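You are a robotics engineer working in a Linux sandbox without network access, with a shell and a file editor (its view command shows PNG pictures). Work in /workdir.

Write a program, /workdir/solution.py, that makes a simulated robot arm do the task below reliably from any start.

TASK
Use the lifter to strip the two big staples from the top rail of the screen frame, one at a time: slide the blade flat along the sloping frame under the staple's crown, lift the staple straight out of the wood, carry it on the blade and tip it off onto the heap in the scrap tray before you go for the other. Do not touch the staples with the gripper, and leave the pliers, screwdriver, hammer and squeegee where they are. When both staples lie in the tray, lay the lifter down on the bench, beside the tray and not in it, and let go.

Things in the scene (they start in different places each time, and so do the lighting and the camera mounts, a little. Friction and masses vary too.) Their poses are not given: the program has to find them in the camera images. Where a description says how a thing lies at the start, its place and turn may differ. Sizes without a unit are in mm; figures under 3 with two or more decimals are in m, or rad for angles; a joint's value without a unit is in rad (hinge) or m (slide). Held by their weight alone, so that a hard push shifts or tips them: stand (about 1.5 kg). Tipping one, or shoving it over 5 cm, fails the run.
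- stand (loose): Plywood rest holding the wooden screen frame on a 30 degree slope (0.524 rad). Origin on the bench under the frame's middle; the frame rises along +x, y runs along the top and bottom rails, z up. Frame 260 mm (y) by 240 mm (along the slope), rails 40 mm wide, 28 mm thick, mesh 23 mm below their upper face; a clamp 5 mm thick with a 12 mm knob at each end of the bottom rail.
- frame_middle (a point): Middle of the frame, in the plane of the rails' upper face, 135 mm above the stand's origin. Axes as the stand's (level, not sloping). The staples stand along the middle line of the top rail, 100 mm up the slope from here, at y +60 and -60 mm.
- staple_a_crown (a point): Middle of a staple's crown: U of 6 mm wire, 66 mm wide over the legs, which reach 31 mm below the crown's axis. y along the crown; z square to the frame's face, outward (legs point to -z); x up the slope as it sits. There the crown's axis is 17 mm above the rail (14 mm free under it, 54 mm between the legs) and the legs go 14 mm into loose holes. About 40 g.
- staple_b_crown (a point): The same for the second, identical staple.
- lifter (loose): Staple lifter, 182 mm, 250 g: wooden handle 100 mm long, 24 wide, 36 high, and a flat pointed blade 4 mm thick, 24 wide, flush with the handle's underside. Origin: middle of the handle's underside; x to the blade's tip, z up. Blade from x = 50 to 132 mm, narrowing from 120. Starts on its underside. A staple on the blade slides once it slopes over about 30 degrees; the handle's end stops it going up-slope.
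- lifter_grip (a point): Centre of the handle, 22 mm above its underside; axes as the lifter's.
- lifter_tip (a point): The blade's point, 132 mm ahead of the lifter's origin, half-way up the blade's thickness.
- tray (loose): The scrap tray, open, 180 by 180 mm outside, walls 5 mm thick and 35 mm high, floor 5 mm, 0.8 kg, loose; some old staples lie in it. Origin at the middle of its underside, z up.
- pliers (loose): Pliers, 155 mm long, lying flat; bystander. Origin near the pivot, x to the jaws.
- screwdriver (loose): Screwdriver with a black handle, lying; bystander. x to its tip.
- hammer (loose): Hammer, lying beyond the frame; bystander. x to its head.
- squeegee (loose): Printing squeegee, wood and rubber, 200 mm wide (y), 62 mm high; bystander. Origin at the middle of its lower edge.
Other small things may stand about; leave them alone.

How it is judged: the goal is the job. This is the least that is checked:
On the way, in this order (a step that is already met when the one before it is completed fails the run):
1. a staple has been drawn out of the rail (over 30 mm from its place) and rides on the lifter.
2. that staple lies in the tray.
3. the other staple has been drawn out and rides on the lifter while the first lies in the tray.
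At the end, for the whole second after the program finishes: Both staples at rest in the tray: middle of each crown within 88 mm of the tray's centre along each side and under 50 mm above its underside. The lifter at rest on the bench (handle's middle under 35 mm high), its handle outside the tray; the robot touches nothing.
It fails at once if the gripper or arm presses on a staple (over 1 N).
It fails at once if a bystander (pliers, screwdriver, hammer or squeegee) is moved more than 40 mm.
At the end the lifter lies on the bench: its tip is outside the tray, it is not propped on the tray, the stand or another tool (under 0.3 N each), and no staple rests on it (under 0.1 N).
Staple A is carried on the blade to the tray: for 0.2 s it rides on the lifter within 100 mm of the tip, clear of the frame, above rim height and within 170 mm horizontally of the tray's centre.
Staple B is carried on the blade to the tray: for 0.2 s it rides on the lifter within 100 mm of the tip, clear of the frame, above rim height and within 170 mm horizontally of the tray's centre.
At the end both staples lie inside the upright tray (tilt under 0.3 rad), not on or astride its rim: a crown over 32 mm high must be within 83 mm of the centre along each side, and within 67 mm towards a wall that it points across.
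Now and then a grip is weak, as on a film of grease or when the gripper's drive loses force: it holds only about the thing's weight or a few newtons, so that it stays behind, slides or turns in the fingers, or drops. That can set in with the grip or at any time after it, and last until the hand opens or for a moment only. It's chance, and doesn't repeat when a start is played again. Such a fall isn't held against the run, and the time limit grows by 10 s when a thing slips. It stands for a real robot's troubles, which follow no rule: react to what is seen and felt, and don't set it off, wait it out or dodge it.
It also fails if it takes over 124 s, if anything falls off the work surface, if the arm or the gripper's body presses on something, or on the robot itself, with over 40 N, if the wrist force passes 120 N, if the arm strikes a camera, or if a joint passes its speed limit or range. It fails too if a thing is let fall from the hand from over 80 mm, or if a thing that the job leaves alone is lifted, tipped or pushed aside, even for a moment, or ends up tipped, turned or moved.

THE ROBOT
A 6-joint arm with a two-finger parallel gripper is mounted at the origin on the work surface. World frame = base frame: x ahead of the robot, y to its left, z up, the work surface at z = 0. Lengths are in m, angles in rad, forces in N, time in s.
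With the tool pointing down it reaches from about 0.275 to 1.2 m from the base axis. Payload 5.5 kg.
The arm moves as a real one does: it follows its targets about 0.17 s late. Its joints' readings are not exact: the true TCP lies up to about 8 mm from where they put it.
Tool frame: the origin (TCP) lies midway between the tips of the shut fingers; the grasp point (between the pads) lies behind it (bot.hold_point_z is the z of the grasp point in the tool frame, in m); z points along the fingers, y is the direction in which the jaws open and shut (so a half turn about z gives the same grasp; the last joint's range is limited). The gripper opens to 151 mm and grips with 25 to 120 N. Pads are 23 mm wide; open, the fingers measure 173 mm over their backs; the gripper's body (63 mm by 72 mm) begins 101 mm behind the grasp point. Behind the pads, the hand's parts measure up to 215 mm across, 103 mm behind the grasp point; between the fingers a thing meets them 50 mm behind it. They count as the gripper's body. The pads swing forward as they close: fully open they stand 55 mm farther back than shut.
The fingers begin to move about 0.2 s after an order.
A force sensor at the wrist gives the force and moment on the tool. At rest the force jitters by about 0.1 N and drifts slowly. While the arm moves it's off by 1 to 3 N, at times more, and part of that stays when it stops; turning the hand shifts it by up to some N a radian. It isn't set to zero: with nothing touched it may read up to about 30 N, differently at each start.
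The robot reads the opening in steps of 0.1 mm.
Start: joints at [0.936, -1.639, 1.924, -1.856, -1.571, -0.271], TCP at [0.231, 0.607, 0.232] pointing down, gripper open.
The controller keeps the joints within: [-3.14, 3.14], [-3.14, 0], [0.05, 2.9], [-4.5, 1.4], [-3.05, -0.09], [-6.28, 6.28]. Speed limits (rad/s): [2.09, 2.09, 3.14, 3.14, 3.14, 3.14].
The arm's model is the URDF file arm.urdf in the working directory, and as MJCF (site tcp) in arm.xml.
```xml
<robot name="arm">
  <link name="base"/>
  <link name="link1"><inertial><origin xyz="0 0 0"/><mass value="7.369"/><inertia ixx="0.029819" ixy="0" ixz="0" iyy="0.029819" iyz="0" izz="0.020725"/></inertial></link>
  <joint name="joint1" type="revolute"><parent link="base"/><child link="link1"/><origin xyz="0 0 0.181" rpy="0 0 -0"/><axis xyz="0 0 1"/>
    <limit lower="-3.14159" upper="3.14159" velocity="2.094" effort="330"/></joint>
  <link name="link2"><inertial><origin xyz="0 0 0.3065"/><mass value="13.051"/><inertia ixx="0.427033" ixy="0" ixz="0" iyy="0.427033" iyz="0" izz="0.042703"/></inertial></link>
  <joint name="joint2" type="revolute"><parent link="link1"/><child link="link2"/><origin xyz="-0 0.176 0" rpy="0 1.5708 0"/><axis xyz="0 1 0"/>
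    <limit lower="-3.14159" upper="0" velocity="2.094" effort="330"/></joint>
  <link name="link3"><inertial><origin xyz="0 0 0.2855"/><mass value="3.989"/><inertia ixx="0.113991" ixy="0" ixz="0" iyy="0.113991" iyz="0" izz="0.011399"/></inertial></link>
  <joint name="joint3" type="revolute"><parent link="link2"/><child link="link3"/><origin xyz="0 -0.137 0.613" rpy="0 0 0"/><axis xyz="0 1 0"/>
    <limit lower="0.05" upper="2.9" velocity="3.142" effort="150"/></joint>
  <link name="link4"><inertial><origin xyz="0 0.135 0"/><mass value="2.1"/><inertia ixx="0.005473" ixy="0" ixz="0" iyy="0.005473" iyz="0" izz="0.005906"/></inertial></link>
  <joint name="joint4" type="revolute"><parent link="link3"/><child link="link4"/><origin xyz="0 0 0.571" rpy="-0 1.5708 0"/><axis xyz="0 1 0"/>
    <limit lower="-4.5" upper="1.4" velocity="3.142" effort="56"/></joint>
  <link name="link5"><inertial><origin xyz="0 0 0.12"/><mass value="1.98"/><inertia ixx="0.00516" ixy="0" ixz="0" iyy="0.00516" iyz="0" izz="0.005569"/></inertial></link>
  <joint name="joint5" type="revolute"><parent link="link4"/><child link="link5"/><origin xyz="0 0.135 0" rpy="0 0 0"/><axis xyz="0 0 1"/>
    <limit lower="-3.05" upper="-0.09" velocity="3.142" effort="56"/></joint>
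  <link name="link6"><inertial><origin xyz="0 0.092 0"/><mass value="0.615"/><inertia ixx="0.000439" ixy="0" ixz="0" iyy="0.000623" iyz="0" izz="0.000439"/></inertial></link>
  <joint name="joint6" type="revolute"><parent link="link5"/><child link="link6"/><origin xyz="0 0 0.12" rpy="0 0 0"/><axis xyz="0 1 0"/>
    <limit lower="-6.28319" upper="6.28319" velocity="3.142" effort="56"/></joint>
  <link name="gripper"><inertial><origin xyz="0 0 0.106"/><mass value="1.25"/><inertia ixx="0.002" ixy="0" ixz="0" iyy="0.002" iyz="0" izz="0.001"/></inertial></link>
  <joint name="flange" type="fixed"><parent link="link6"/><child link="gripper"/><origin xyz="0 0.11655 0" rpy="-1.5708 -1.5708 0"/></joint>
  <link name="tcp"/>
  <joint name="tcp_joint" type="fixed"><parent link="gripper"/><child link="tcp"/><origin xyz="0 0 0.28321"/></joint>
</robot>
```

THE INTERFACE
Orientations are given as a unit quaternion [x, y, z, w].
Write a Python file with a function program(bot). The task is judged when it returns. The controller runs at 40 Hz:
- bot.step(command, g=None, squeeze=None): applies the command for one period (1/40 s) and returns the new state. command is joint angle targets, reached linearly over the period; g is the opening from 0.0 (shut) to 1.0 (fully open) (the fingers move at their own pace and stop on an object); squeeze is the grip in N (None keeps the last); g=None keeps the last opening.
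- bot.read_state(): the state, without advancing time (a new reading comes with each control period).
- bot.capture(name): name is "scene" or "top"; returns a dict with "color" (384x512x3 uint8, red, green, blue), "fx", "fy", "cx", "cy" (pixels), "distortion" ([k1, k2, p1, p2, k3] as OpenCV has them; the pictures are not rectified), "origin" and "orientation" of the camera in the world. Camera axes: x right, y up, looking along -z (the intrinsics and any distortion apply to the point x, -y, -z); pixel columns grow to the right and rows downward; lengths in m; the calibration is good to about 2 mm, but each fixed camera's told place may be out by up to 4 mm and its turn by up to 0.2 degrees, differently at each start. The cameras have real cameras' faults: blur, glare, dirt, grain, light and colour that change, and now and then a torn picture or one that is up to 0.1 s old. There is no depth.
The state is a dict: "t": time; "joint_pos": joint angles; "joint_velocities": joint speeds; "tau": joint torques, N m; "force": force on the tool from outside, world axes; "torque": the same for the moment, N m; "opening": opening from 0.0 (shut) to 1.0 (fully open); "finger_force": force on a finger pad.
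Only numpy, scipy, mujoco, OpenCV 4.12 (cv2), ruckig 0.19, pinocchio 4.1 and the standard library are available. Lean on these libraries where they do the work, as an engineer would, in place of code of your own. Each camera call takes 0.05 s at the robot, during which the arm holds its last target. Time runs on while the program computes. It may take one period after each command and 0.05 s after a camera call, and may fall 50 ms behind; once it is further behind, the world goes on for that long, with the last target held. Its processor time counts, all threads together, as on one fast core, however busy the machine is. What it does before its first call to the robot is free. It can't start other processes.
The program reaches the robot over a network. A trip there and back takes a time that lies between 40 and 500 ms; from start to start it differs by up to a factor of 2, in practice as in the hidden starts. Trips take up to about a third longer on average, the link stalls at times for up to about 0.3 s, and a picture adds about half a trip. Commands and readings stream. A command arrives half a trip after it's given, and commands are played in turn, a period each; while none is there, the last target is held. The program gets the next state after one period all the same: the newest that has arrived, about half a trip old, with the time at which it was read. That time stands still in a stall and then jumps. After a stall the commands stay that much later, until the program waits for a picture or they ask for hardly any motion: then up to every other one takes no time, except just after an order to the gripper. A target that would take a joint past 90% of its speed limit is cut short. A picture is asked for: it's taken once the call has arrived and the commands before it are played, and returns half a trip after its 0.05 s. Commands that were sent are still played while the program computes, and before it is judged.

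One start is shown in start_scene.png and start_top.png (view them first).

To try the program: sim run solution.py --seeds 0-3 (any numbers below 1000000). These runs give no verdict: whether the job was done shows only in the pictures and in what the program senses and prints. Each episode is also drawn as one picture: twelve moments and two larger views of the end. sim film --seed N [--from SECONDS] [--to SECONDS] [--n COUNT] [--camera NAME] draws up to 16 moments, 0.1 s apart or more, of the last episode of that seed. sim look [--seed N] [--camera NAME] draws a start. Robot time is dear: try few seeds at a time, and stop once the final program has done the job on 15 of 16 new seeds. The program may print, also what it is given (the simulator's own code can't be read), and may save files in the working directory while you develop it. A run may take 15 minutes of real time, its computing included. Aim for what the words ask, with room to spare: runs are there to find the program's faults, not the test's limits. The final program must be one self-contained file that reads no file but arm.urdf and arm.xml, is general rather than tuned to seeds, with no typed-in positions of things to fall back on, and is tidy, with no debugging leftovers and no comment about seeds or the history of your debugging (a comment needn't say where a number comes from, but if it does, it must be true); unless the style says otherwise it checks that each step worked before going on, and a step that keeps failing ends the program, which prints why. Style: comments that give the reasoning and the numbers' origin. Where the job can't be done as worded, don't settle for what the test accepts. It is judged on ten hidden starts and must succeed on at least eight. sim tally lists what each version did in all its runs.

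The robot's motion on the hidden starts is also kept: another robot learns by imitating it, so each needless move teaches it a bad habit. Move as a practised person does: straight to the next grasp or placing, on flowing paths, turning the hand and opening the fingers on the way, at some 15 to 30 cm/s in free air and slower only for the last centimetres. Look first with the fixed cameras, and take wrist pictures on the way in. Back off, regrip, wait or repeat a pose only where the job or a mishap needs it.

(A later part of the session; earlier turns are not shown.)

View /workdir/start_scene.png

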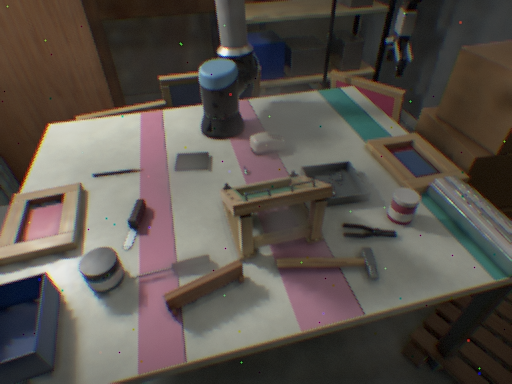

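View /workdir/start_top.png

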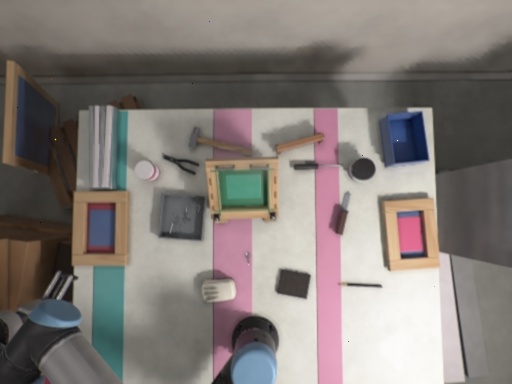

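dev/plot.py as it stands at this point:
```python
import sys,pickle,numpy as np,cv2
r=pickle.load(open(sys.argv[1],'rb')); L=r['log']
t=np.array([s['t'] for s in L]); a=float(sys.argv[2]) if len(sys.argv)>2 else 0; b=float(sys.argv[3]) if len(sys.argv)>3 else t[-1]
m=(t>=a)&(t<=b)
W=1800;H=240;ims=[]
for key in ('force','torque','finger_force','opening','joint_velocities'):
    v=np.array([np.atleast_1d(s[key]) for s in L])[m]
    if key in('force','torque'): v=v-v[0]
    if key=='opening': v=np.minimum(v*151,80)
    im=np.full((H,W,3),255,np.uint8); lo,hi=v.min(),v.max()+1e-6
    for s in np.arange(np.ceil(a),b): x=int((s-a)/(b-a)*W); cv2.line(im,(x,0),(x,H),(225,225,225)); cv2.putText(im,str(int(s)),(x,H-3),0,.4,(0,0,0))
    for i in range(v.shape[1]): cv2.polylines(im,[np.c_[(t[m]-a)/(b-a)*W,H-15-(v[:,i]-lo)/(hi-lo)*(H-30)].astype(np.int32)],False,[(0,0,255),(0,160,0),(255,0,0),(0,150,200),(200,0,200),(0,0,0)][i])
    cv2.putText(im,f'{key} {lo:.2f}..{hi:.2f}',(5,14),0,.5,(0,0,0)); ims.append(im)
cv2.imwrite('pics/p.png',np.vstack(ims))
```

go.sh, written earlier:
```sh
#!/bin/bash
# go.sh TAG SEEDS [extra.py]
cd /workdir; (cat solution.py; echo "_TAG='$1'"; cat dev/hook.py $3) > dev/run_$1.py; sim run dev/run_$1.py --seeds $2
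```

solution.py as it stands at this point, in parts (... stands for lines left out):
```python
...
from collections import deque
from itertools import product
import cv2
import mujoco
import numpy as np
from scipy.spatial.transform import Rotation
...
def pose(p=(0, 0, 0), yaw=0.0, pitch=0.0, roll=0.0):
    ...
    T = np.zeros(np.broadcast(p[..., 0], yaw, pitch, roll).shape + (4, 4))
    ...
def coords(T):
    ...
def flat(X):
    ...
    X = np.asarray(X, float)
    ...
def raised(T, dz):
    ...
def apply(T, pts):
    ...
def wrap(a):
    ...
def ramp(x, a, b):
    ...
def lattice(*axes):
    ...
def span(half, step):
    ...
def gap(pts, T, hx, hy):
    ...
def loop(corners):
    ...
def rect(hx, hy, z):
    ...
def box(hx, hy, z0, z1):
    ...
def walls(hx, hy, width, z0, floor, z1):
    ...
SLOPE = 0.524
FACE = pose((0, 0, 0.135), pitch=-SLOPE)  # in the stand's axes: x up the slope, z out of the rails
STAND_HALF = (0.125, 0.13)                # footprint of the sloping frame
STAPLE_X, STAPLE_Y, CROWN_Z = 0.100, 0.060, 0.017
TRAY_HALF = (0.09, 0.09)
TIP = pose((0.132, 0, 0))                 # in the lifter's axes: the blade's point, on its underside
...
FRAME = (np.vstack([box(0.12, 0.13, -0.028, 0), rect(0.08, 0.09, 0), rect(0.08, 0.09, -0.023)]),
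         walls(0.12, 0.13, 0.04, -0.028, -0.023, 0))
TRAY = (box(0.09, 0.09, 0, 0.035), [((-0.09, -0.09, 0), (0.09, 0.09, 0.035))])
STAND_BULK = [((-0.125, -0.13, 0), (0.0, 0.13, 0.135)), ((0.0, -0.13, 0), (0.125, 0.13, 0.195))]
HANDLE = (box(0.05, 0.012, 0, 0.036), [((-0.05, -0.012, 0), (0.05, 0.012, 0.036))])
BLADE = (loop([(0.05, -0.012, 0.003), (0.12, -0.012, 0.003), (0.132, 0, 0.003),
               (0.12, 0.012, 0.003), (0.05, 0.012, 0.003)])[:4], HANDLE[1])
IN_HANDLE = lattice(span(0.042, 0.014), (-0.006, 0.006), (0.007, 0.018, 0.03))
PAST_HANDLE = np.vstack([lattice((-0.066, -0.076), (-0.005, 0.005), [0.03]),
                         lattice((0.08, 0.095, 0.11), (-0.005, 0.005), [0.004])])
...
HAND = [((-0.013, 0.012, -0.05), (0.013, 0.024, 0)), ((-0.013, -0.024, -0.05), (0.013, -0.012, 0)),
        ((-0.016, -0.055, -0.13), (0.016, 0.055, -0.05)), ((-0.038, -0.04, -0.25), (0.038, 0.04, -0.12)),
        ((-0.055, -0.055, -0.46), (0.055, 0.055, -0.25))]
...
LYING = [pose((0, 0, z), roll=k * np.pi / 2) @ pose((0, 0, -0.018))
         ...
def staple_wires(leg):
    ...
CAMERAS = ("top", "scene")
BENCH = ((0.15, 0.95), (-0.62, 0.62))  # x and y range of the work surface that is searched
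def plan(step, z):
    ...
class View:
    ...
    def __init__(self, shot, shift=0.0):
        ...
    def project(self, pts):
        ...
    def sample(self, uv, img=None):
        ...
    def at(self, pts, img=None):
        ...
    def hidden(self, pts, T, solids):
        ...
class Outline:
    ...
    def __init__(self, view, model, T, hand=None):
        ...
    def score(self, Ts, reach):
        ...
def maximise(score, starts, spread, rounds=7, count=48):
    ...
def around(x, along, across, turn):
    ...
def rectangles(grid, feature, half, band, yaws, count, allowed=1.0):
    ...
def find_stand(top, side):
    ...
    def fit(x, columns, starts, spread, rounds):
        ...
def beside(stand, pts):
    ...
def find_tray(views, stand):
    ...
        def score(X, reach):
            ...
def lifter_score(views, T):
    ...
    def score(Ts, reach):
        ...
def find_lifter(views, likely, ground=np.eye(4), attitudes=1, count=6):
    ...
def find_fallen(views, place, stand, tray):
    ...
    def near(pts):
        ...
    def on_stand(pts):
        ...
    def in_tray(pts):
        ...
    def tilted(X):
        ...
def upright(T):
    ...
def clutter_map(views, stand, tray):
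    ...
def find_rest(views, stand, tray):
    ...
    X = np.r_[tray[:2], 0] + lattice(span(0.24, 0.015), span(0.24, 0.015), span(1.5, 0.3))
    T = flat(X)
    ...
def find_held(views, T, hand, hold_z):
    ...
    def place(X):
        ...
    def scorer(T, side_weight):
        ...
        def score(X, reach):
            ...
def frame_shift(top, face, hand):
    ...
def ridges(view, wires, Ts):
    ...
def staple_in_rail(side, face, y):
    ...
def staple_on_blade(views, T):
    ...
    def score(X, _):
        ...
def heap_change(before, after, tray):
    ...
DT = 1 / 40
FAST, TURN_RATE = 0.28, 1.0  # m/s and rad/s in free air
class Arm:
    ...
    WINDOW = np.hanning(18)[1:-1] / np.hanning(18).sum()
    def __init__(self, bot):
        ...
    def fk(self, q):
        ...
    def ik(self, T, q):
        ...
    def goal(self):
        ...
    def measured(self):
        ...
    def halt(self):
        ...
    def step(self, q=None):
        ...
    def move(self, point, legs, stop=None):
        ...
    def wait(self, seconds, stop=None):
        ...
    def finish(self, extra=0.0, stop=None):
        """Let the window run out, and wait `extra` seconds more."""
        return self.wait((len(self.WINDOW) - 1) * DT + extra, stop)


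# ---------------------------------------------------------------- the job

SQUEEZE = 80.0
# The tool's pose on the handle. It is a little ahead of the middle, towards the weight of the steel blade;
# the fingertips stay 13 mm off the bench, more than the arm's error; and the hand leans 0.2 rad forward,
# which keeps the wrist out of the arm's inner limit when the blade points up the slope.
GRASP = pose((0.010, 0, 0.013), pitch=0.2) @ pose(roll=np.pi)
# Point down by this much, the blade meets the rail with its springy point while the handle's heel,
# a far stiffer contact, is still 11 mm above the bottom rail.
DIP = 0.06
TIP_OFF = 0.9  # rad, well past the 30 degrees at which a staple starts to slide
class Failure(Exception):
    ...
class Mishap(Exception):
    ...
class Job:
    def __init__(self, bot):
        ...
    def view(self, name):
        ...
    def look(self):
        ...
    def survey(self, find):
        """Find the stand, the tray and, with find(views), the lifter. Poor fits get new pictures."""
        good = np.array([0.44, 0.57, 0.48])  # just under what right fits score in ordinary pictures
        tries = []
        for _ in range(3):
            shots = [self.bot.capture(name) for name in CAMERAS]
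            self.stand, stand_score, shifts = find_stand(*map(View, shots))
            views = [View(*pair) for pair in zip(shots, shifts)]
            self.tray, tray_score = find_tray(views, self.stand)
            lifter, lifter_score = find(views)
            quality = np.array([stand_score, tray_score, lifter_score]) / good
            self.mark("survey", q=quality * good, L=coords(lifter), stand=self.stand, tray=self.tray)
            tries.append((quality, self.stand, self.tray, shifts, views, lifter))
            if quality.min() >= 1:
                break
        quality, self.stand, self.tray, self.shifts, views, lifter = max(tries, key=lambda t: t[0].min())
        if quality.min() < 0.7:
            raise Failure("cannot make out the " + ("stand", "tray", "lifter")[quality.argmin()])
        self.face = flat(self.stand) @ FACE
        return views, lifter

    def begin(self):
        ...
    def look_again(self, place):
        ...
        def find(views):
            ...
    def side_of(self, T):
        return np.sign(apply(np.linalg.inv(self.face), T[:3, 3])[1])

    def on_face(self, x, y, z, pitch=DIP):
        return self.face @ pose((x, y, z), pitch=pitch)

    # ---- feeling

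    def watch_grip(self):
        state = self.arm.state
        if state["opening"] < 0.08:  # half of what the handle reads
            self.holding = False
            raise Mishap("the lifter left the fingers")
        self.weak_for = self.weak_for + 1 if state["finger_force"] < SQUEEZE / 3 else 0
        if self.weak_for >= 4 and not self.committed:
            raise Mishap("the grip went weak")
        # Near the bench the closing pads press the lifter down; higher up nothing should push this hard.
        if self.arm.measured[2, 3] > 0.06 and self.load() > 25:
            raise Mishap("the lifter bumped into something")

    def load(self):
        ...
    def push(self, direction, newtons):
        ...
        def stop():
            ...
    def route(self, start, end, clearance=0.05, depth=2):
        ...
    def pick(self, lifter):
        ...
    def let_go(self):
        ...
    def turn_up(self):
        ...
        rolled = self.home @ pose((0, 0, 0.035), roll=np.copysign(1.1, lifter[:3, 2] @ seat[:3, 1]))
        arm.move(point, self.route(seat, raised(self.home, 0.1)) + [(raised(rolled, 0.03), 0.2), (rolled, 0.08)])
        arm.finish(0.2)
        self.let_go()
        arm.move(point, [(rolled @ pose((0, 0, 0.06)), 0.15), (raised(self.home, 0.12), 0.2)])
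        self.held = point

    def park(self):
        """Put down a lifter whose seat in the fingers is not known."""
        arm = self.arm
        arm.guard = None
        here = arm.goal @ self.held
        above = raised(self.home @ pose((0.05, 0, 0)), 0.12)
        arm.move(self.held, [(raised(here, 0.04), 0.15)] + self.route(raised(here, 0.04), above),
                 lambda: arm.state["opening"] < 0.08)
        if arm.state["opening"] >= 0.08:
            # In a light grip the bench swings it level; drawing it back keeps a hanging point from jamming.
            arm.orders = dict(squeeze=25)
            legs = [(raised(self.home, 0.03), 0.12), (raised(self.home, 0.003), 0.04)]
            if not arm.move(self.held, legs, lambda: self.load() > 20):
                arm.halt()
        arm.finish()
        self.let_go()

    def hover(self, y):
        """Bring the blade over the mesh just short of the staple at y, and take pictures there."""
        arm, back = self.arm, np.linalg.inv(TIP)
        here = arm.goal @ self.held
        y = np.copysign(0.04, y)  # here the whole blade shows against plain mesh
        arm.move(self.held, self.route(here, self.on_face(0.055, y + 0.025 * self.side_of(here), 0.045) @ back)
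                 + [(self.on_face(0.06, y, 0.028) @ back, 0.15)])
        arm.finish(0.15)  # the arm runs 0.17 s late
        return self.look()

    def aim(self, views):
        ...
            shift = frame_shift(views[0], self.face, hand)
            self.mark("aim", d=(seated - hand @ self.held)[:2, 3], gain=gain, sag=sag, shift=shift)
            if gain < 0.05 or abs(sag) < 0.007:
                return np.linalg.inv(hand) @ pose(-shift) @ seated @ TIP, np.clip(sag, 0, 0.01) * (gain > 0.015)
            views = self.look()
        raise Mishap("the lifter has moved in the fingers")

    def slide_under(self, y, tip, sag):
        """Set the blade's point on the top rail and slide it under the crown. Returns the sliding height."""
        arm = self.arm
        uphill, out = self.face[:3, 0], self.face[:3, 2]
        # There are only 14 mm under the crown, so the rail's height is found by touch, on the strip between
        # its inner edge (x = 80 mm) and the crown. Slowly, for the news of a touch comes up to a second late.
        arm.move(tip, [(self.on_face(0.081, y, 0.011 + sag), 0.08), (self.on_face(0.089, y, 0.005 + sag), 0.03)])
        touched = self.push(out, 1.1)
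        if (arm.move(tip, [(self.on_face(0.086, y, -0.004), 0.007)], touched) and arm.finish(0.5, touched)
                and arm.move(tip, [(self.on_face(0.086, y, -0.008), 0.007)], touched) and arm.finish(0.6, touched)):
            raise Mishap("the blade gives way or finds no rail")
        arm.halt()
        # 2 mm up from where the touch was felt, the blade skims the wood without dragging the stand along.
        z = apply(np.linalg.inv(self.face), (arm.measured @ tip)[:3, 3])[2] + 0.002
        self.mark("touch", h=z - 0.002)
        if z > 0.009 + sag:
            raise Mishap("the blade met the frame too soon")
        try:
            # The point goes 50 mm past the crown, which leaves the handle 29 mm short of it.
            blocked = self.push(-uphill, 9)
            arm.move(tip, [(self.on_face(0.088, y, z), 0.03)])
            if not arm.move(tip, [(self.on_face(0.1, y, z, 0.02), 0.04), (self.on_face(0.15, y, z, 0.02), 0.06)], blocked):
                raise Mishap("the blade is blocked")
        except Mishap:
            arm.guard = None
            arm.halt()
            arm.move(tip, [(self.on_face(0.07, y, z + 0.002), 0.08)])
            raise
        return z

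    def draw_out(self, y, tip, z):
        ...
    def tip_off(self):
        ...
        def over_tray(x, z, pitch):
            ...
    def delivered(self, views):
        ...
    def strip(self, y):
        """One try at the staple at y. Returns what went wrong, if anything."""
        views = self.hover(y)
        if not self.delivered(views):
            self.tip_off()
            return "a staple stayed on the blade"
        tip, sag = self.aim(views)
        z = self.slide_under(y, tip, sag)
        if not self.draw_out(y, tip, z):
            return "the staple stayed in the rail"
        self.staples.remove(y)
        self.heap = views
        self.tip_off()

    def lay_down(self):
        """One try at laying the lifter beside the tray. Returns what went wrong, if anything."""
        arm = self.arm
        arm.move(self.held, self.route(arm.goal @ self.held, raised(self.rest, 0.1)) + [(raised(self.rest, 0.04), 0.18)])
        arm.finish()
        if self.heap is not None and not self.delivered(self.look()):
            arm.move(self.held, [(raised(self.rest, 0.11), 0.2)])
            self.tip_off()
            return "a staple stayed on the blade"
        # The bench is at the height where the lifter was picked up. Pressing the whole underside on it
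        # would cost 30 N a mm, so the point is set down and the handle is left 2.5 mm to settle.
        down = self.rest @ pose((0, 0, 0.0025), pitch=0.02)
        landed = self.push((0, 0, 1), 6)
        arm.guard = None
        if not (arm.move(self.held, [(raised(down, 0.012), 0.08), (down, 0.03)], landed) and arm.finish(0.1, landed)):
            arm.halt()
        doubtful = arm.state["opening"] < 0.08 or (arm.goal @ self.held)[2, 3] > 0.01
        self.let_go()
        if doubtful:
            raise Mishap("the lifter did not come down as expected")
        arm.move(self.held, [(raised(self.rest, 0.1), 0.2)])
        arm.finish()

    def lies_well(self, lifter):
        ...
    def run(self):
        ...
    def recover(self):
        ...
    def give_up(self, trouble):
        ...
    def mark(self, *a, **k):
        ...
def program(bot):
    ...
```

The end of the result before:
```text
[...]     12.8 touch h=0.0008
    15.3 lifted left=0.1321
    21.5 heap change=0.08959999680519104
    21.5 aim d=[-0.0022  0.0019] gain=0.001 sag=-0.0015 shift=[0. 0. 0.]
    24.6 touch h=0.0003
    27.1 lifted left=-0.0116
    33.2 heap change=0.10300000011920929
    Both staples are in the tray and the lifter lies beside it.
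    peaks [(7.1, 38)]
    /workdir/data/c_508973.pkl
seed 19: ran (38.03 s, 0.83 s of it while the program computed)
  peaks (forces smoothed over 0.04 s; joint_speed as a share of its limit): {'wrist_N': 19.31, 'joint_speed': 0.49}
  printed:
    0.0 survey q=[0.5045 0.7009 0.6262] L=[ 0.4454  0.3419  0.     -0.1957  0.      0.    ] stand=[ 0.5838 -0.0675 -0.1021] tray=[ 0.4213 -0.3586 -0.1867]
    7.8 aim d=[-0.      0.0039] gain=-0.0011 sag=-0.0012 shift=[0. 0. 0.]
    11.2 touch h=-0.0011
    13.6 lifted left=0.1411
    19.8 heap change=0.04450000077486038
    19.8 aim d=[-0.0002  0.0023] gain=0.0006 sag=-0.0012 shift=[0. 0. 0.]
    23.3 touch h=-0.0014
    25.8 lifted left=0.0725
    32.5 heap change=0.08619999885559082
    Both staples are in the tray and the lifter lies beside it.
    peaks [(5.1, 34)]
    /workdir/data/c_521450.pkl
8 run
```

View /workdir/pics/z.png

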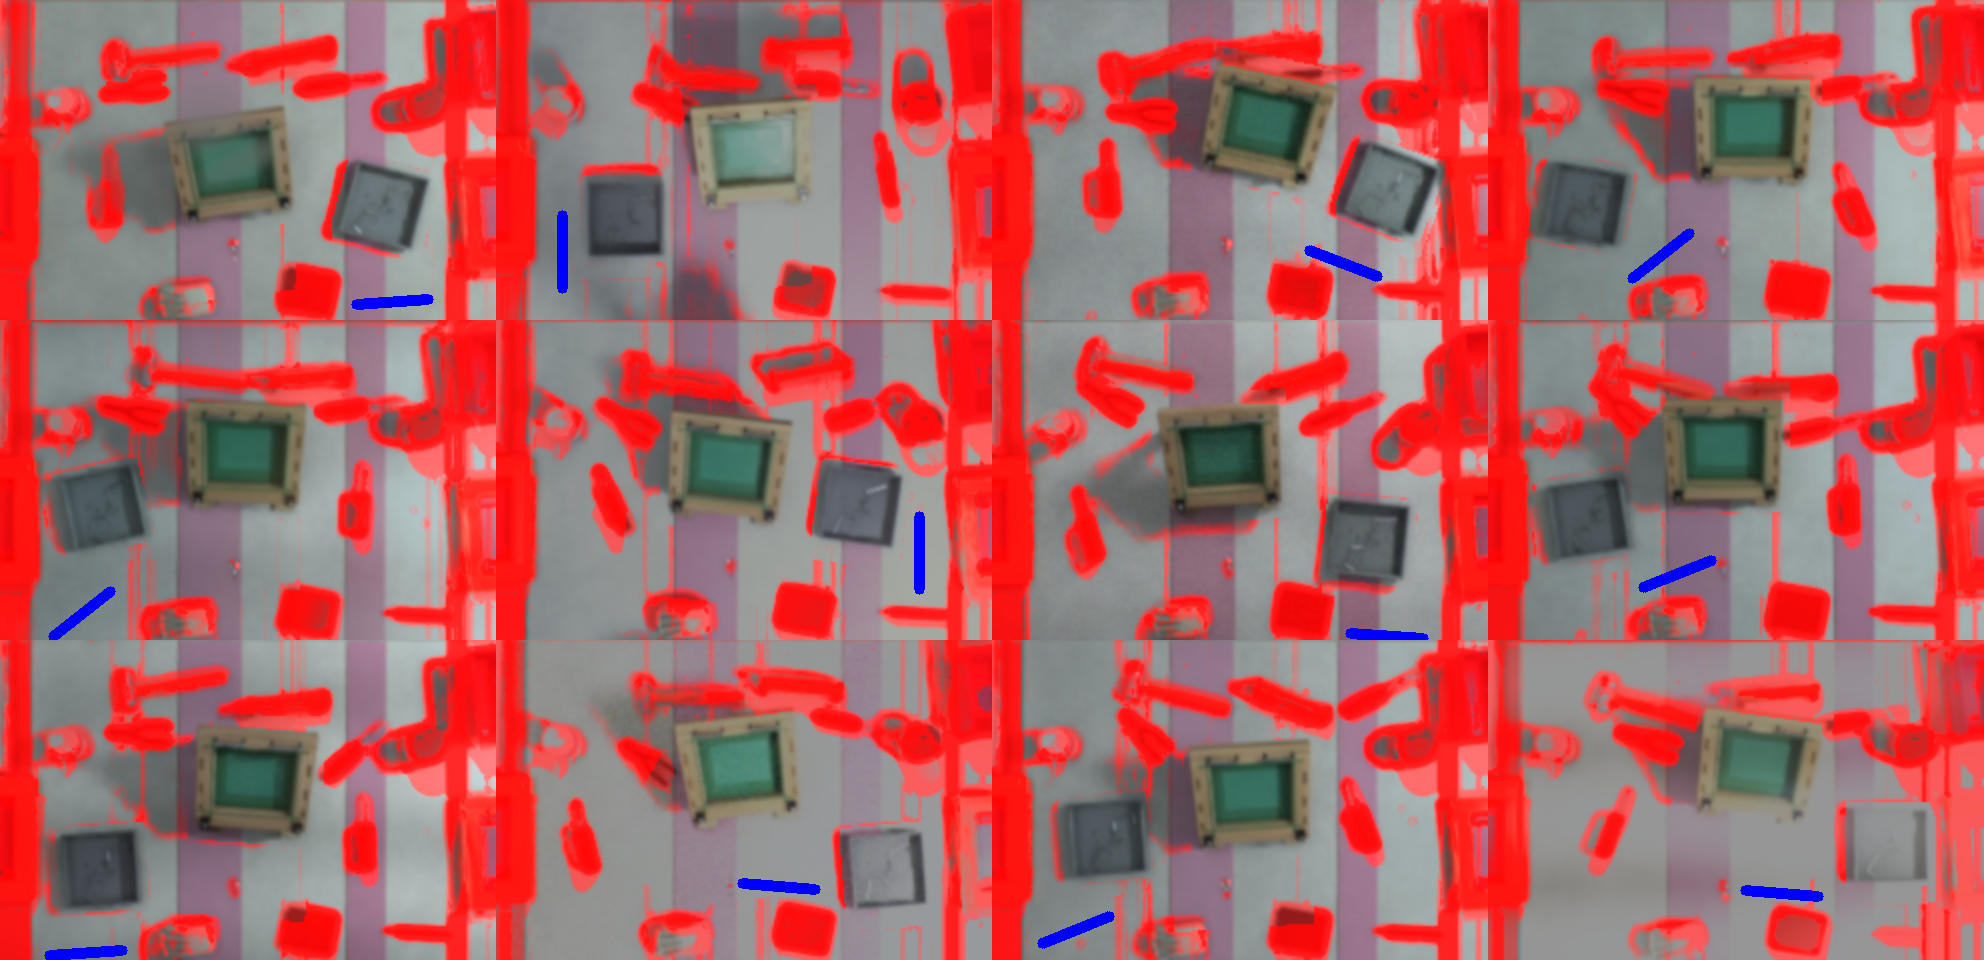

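```bash
cd /workdir; python dev/plot.py data/c_501249.pkl 4 7.5; sim film --seed 16 --from 4.6 --to 7.4 --n 12; python - <<'E'
import pickle,numpy as np
r=pickle.load(open('data/c_501249.pkl','rb'))
for l in r['log']:
    if l['t']>4.8: print(round(l['t'],2),round(l['finger_force'],1),round(l['opening']*151,1),(l['force']-r['log'][0]['force']).round(1))
E
```

View /workdir/pics/part_1_16.png

```text
picture: /workdir/pics/part_1_16.png
4.83 0.0 27.3 [-0.3 -0.4 -0.1]
4.85 11.7 23.6 [ 2.5 -5.4 10.4]
4.88 78.9 21.1 [-13.   -3.4  34.2]
4.9 80.1 21.0 [-4.7 -1.1 13.8]
4.93 80.0 21.0 [-4.6 -1.4 13.8]
4.96 80.0 21.0 [-4.5 -1.4 13.6]
5.0 80.0 21.0 [-4.5 -1.5 13.5]
5.03 80.0 21.0 [-4.6 -1.4 13.5]
5.05 80.7 21.0 [-2.7 -0.7  9.8]
5.07 80.8 21.0 [-3.1 -0.9 10.6]
5.09 80.9 21.0 [-2.8 -0.6 10.1]
5.12 32.1 22.8 [ 0.8  0.  -0.3]
5.14 13.9 23.6 [ 0.4 -0.   0.1]
5.17 9.6 23.7 [ 0.4 -0.3  0.6]
5.19 8.4 23.7 [ 0.2 -0.3  0.4]
5.22 8.1 23.7 [ 0.1 -0.5  0.4]
5.24 7.9 23.7 [ 0.1 -0.3  0.4]
5.26 7.9 23.7 [ 0.3 -0.3  0.4]
5.28 7.8 23.7 [ 0.4 -0.3 -0.5]
5.31 7.7 23.7 [ 0.3 -0.6 -0.8]
5.34 7.7 23.7 [ 0.2 -0.6 -1. ]
5.37 7.6 23.7 [ 0.  -1.  -1.2]
5.39 7.5 23.7 [ 0.2 -1.1 -1.5]
5.4 7.5 23.7 [ 0.4 -1.1 -1.6]
5.42 7.3 23.7 [ 0.2 -1.  -1.5]
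5.45 7.1 23.7 [ 0.1 -1.  -1.6]
5.49 6.7 23.7 [ 0.2 -0.8 -0.9]
5.52 6.4 23.7 [ 0.2 -0.8 -1.5]
5.54 6.1 23.7 [ 0.  -0.5 -1.6]
5.55 6.0 23.7 [ 0.2 -0.6 -1.6]
5.58 5.6 23.7 [-0.1 -0.4 -1.7]
5.6 5.3 23.7 [-0.7 -0.1 -1.7]
5.62 5.0 23.7 [-1.3  0.8 -1.2]
5.65 6.7 23.6 [-1.2  1.  -1.6]
5.67 7.2 23.6 [-0.9  1.4 -1.6]
5.72 7.6 23.2 [-0.6  1.6 -1.3]
5.74 0.0 20.4 [-3.2  5.5 -0.8]
5.77 0.0 14.1 [-0.9  0.2 -0.1]
5.79 0.0 7.5 [-0.5 -0.1 -0.8]
5.82 0.0 1.8 [-0.2 -0.6 -0.8]
5.84 0.0 0.3 [ 0.1 -0.2 -0.6]
5.87 0.0 0.0 [-0.4 -0.2 -0.7]
5.89 0.0 0.0 [-0.3 -0.4 -0.6]
5.91 0.0 0.0 [-0.5 -0.8  0.1]
5.93 0.0 0.0 [-0.9 -1.1 -0.4]
5.96 0.0 0.0 [-0.8 -0.3 -0.3]
5.96 0.0 0.0 [-0.8 -0.3 -0.3]
5.97 0.0 0.0 [-1.  -0.2 -0.3]
6.0 0.0 0.0 [-0.8  0.1 -0.2]
6.03 0.0 0.0 [-0.6 -0.9 -0.2]
6.09 0.0 0.0 [-1.7 -1.4 -0.4]
6.12 0.0 0.0 [-1.9 -1.2 -0.4]
6.14 0.0 0.0 [-2.1 -1.3  0.1]
6.17 0.0 0.0 [-1.5 -0.9  0.1]
6.19 0.0 0.0 [-1.7 -0.7  0. ]
6.22 0.0 0.0 [-0.5 -0.8  0.5]
6.24 0.0 -0.0 [0.2 0.2 0.8]
6.26 0.0 0.0 [0.  0.2 1.5]
6.28 0.0 0.0 [0.4 0.8 1.5]
6.31 0.0 0.0 [0.8 0.5 1.3]
6.33 0.0 0.0 [1.2 0.7 2. ]
6.35 0.0 -0.0 [0.9 1.  1.7]
6.38 0.0 -0.0 [1.2 0.6 1.7]
6.42 0.0 -0.0 [0.9 0.7 1. ]
6.44 0.0 0.0 [0.9 0.6 1. ]
6.45 0.0 -0.0 [0.7 0.3 1. ]
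6.47 0.0 0.0 [0.6 0.3 0.9]
6.5 0.0 0.0 [1.1 0.2 0.3]
6.53 0.0 0.0 [0.1 0.1 0. ]
6.56 0.0 0.0 [-0.5  0.4  0.3]
6.58 0.0 -0.0 [-0.1  0.2  0. ]
6.61 0.0 0.0 [-0.3 -0.5 -0.3]
6.63 0.0 -0.0 [-0.2 -0.  -0.7]
6.66 0.0 0.0 [ 0.1  0.1 -0.4]
6.67 0.0 0.0 [-0.5  0.1 -0.3]
6.7 0.0 0.0 [-0.3 -0.1 -0.3]
6.72 0.0 -0.0 [-0.6  0.2 -0. ]
6.77 0.0 0.0 [-0.1 -0.6 -0.4]
6.79 0.0 -0.0 [-0.3 -0.3 -0.3]
6.83 0.0 0.0 [-0.1 -0.5  0. ]
6.85 0.0 0.0 [-0.2 -0.2 -0.2]
6.88 0.0 0.0 [-0.2 -0.1  0. ]
6.88 0.0 0.0 [-0.2 -0.1  0. ]
6.88 0.0 0.0 [ 0.1 -0.4 -0.1]
6.91 0.0 0.0 [-0.  -0.3 -0.1]
6.93 0.0 0.0 [-0.6 -0.6  0.3]
6.99 0.0 0.0 [ 0.2 -0.  -0.4]
7.02 0.0 -0.0 [ 0.  -0.1 -0.6]
7.04 0.0 0.0 [-0.2  0.2 -0.8]
7.07 0.0 -0.0 [-0.3  0.1 -0.5]
7.08 0.0 -0.0 [-0.2  0.2 -0.7]
7.11 0.0 -0.0 [-0.5 -0.2 -0.6]
7.13 0.0 -0.0 [-0.5  0.  -0.5]
7.15 0.0 0.0 [-0.4  0.  -0.7]
7.17 0.0 0.0 [-0.5 -0.1 -0.6]
7.2 0.0 0.0 [-0.7 -0.5 -0.6]
7.22 0.0 0.0 [-0.6 -0.6 -0.9]
```

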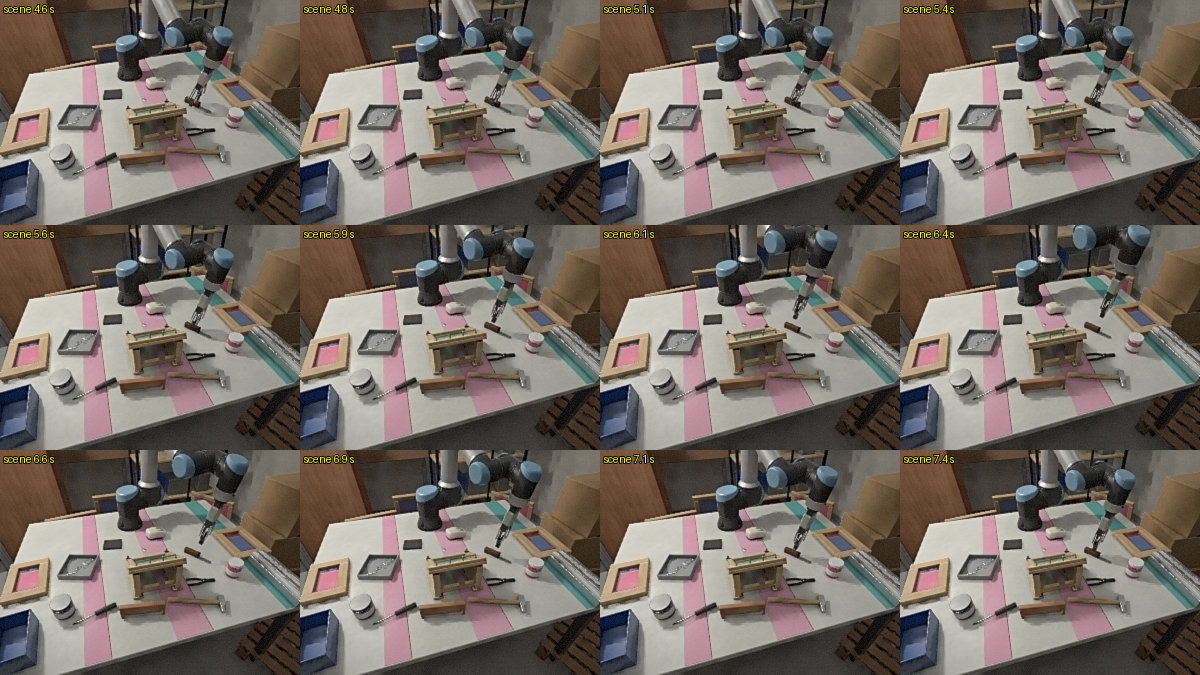

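```bash
cd /workdir; python - <<'E'
s=open('solution.py').read()
def rep(a,b):
    global s
    assert s.count(a)==1,(a,s.count(a))
    s=s.replace(a,b)
a=s.index("    def park(self):");b=s.index("    def hover(")
s=s[:a]+'''    def park(self):
        """Put a lifter whose seat in the fingers is not known back where it first lay."""
        arm = self.arm
        arm.guard = None
        here = arm.goal @ self.held
        legs = []
        if np.linalg.norm((here - self.home)[:2, 3]) > 0.08:
            # Coming down backwards keeps a hanging point from jamming on the bench.
            clear, above = raised(here, 0.04), raised(self.home @ pose((0.05, 0, 0)), 0.12)
            legs = [(clear, 0.15)] + self.route(clear, above, 0.08)
        # Should it fall out on the way, the shut fingers must not come down on it. So they stop above its
        # height until the readings have caught up; lower down it meets the bench before it can leave the pads.
        if arm.move(self.held, legs + [(raised(self.home, 0.035), 0.15)], self.empty) and arm.finish(0.6, self.empty):
            arm.orders = dict(squeeze=LIGHT_SQUEEZE)
            if not arm.move(self.held, [(raised(self.home, 0.004), 0.03)], lambda: self.empty() or self.load() > 15):
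                arm.halt()
        arm.finish()
        self.let_go()

'''+s[b:]
rep('''    def watch_grip(self):
        state = self.arm.state
        if state["opening"] < 0.08:  # half of what the handle reads
''','''    def empty(self):
        return self.arm.state["opening"] < 0.08  # the handle reads 0.14

    def watch_grip(self):
        if self.empty():
''')
rep('if state["finger_force"] < SQUEEZE / 3','if self.arm.state["finger_force"] < SQUEEZE / 3')
rep("SQUEEZE = 80.0\n","SQUEEZE = 80.0\nLIGHT_SQUEEZE = 25.0  # for setting down: a lifter that sits too low gives way in the fingers\n")
rep('''        arm.guard = None
        if not (arm.move(self.held, [(raised(down, 0.012), 0.08), (down, 0.03)], landed) and arm.finish(0.1, landed)):
            arm.halt()
        doubtful = arm.state["opening"] < 0.08 or (arm.goal @ self.held)[2, 3] > 0.01
''','''        arm.wait(DT)  # one fresh reading for the guard
        arm.guard, arm.orders = None, dict(squeeze=LIGHT_SQUEEZE)

        def stop():
            return landed() or self.empty()
        if not (arm.move(self.held, [(raised(down, 0.01), 0.07), (down, 0.03)], stop) and arm.finish(0.1, stop)):
            arm.halt()
        doubtful = self.empty() or (arm.goal @ self.held)[2, 3] > 0.01
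''')
rep("[(raised(self.rest, 0.04), 0.18)]","[(raised(self.rest, 0.035), 0.18)]")
rep("good = np.array([0.44, 0.57, 0.48])","good = np.array([0.44, 0.52, 0.48])")
open('solution.py','w').write(s)
E
cat > dev/mis.py <<'E'

# staged mishaps: (method, call number, steps after its start, opening, steps it lasts)
_PLAN = eval(open('/workdir/dev/plan.txt').read())
_st = dict(n={}, at=None)
def _wrapm(name):
    f = getattr(Job, name)
    def g(self, *a, **k):
        _st['n'][name] = _st['n'].get(name, 0) + 1
        p = _PLAN.get(int(_rec['shots'][0]['shot']['origin'][0] * 1e6))
        if p and p[0] == name and p[1] == _st['n'][name]: _st.update(at=len(_rec['log']) + p[2], p=p)
        return f(self, *a, **k)
    setattr(Job, name, g)
for _n in ('hover', 'slide_under', 'draw_out', 'tip_off', 'lay_down'): _wrapm(_n)
_step = _Bot.step
def _s(s, q, **k):
    n = len(_rec['log'])
    if _st['at'] is not None:
        if n == _st['at']: k = dict(k, g=_st['p'][3]); print('STAGED', _st['p'], _rec['job'].arm.state['t'])
        elif n == _st['at'] + _st['p'][4] and _rec['job'].holding: k = dict(k, g=0.0)
    st = _step(s, q, **k)
    if _st['at'] is not None and len(_st['p']) > 5 and _st['at'] <= n < _st['at'] + 40: st = dict(st, finger_force=80.0)
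    return st
_Bot.step = _s
E
cat > dev/plan.txt <<'E'
{509514:('hover',1,5,0.165,12), 523189:('hover',2,30,0.165,12), 520321:('slide_under',1,0,0.165,14), 495193:('hover',1,40,0.16,7,'grease')}
E
dev/go.sh m 12-15 dev/mis.py
```

```text
seed 12: ran (51.23 s, 2.09 s of it while the program computed)
  peaks (forces smoothed over 0.04 s; joint_speed as a share of its limit): {'wrist_N': 20.37, 'joint_speed': 0.45}
  printed:
    0.0 survey q=[0.5552 0.6047 0.6238] L=[ 0.4699 -0.3061  0.      0.1491  0.      0.    ] stand=[ 0.5491 -0.0125 -0.2512] tray=[0.4166 0.3544 0.3778]
    STAGED ('hover', 1, 5, 0.165, 12) 7.8083
    8.5 s: the grip went weak
    12.3 survey q=[0.5511 0.5682 0.6298] L=[ 0.4727 -0.2942  0.      0.1446  0.      0.    ] stand=[ 0.5491 -0.0124 -0.2512] tray=[0.4137 0.3586 0.3883]
    20.7 aim d=[-0.0023 -0.001 ] gain=-0.0029 sag=-0.003 shift=[0. 0. 0.]
    24.1 touch h=0.0009
    26.6 lifted left=0.1655
    32.6 heap change=0.06369999796152115
    32.6 aim d=[-0.0019  0.0018] gain=-0.0043 sag=-0.0022 shift=[0. 0. 0.]
    36.2 touch h=-0.0002
    38.8 lifted left=0.2164
    45.5 heap change=0.048500001430511475
    Both staples are in the tray and the lifter lies beside it.
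    peaks [(7.4, 35), (18.1, 17)]
    /workdir/data/m_509514.pkl
seed 13: ran (71.13 s, 6.17 s of it while the program computed)
  peaks (forces smoothed over 0.04 s; joint_speed as a share of its limit): {'wrist_N': 33.06, 'joint_speed': 0.38}
  printed:
    0.0 survey q=[0.5264 0.6713 0.657 ] L=[0.4525 0.2898 0.     0.0055 0.     0.    ] stand=[ 0.6232 -0.0195 -0.1281] tray=[ 0.4294 -0.286  -0.1006]
    7.1 aim d=[-0.0027  0.0029] gain=-0.0011 sag=-0.0009 shift=[0. 0. 0.]
    10.0 touch h=0.0006
    12.5 lifted left=0.3649
    STAGED ('hover', 2, 30, 0.165, 12) 17.05
    17.6 s: the grip went weak
    22.2 survey q=[0.5339 0.6711 0.5966] L=[ 0.4445 -0.1002  0.012  -0.5366  0.      1.5708] stand=[ 0.6234 -0.0197 -0.1284] tray=[ 0.4295 -0.286  -0.0997]
    35.5 s: the lifter had to be turned up
    37.6 survey q=[0.5355 0.6726 0.636 ] L=[ 0.4562  0.3039  0.012  -0.1217  0.      1.5708] stand=[ 0.6235 -0.0189 -0.13  ] tray=[ 0.4294 -0.2862 -0.1032]
    47.5 s: the lifter had to be turned up
    49.5 survey q=[0.5343 0.6712 0.6459] L=[ 0.4526  0.3096  0.012  -0.0227  0.      1.5708] stand=[ 0.6235 -0.0189 -0.1305] tray=[ 0.4297 -0.286  -0.1036]
    59.3 s: the lifter had to be turned up
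    61.4 survey q=[0.534  0.6727 0.6465] L=[ 0.4557  0.3099  0.012  -0.0358  0.      1.5708] stand=[ 0.6235 -0.0189 -0.1313] tray=[ 0.4296 -0.2859 -0.0995]
    67.0 s: the grip went weak
    Stopped: too many setbacks, the last being that the grip went weak
    peaks [(4.7, 42), (29.2, 51), (42.8, 42), (54.6, 40), (66.7, 42)]
    /workdir/data/m_523189.pkl
seed 14: ran (67.23 s, 6.47 s of it while the program computed)
  peaks (forces smoothed over 0.04 s; joint_speed as a share of its limit): {'wrist_N': 24.23, 'joint_speed': 0.48}
  printed:
    0.0 survey q=[0.5192 0.6442 0.5818] L=[ 0.4434 -0.3733  0.      0.0966  0.      0.    ] stand=[ 0.5792 -0.0105  0.1158] tray=[ 0.4849  0.3225 -0.0128]
    9.8 aim d=[-0.0072  0.0001] gain=-0.0019 sag=-0.002 shift=[0. 0. 0.]
    STAGED ('slide_under', 1, 0, 0.165, 14) 9.85
    11.6 s: the grip went weak
    16.1 survey q=[0.5401 0.6608 0.6117] L=[ 0.4124 -0.0189  0.012  -1.0537  0.      1.5708] stand=[ 0.5789 -0.0101  0.1184] tray=[ 0.484   0.3218 -0.0101]
    29.0 s: the lifter had to be turned up
    30.8 survey q=[0.5011 0.5974 0.6809] L=[ 0.4439 -0.349   0.012   0.1352  0.      1.5708] stand=[ 0.5791 -0.0099  0.1187] tray=[0.4793 0.3195 0.0124]
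    41.0 s: the lifter had to be turned up
    42.8 survey q=[0.4819 0.5955 0.7024] L=[ 0.4406 -0.3451  0.012   0.0658  0.      1.5708] stand=[ 0.5791 -0.0098  0.1165] tray=[0.4788 0.3198 0.0151]
    53.1 s: the lifter had to be turned up
    54.9 survey q=[0.4831 0.5937 0.7016] L=[ 0.4396 -0.3445  0.012   0.0569  0.      1.5708] stand=[ 0.5791 -0.01    0.1179] tray=[0.4796 0.3196 0.0029]
    65.2 s: the lifter had to be turned up
    Stopped: too many setbacks, the last being that the lifter had to be turned up
    peaks [(7.2, 35), (22.9, 18), (36.3, 36), (48.4, 39), (60.4, 35)]
    /workdir/data/m_520321.pkl
seed 15: stopped at 38.14 s: the arm or the gripper's body pressed on something with over 40 N (gripper body/arm wrist3 on stand_c9) (38.14 s, 3.55 s of it while the program computed)
  peaks (forces smoothed over 0.04 s; joint_speed as a share of its limit): {'wrist_N': 40.11, 'joint_speed': 0.48}
  printed:
    0.0 survey q=[0.5195 0.6511 0.6481] L=[ 0.4598 -0.3296  0.     -0.1604  0.      0.    ] stand=[0.5746 0.061  0.1349] tray=[ 0.4939  0.3477 -0.1375]
    STAGED ('hover', 1, 40, 0.16, 7, 'grease') 8.1083
    8.9 s: the lifter left the fingers
    11.6 survey q=[0.5184 0.6504 0.6857] L=[ 0.3886 -0.0897  0.012  -2.4909  0.     -1.5708] stand=[0.5748 0.0609 0.1372] tray=[ 0.4941  0.3478 -0.1379]
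    25.5 s: the lifter had to be turned up
    27.4 survey q=[0.5032 0.6455 0.6273] L=[ 0.4577 -0.346   0.012  -3.1299  0.      1.5708] stand=[0.5749 0.0609 0.135 ] tray=[ 0.4928  0.3461 -0.1337]
    peaks [(6.8, 18), (18.3, 51), (32.6, 43)]
    /workdir/data/m_495193.pkl
seed 12 drawn, picture: /workdir/pics/film_33_12.png
seed 13 drawn, picture: /workdir/pics/film_33_13.png
seed 14 drawn, picture: /workdir/pics/film_33_14.png
seed 15 drawn, picture: /workdir/pics/film_33_15.png
4 run
```

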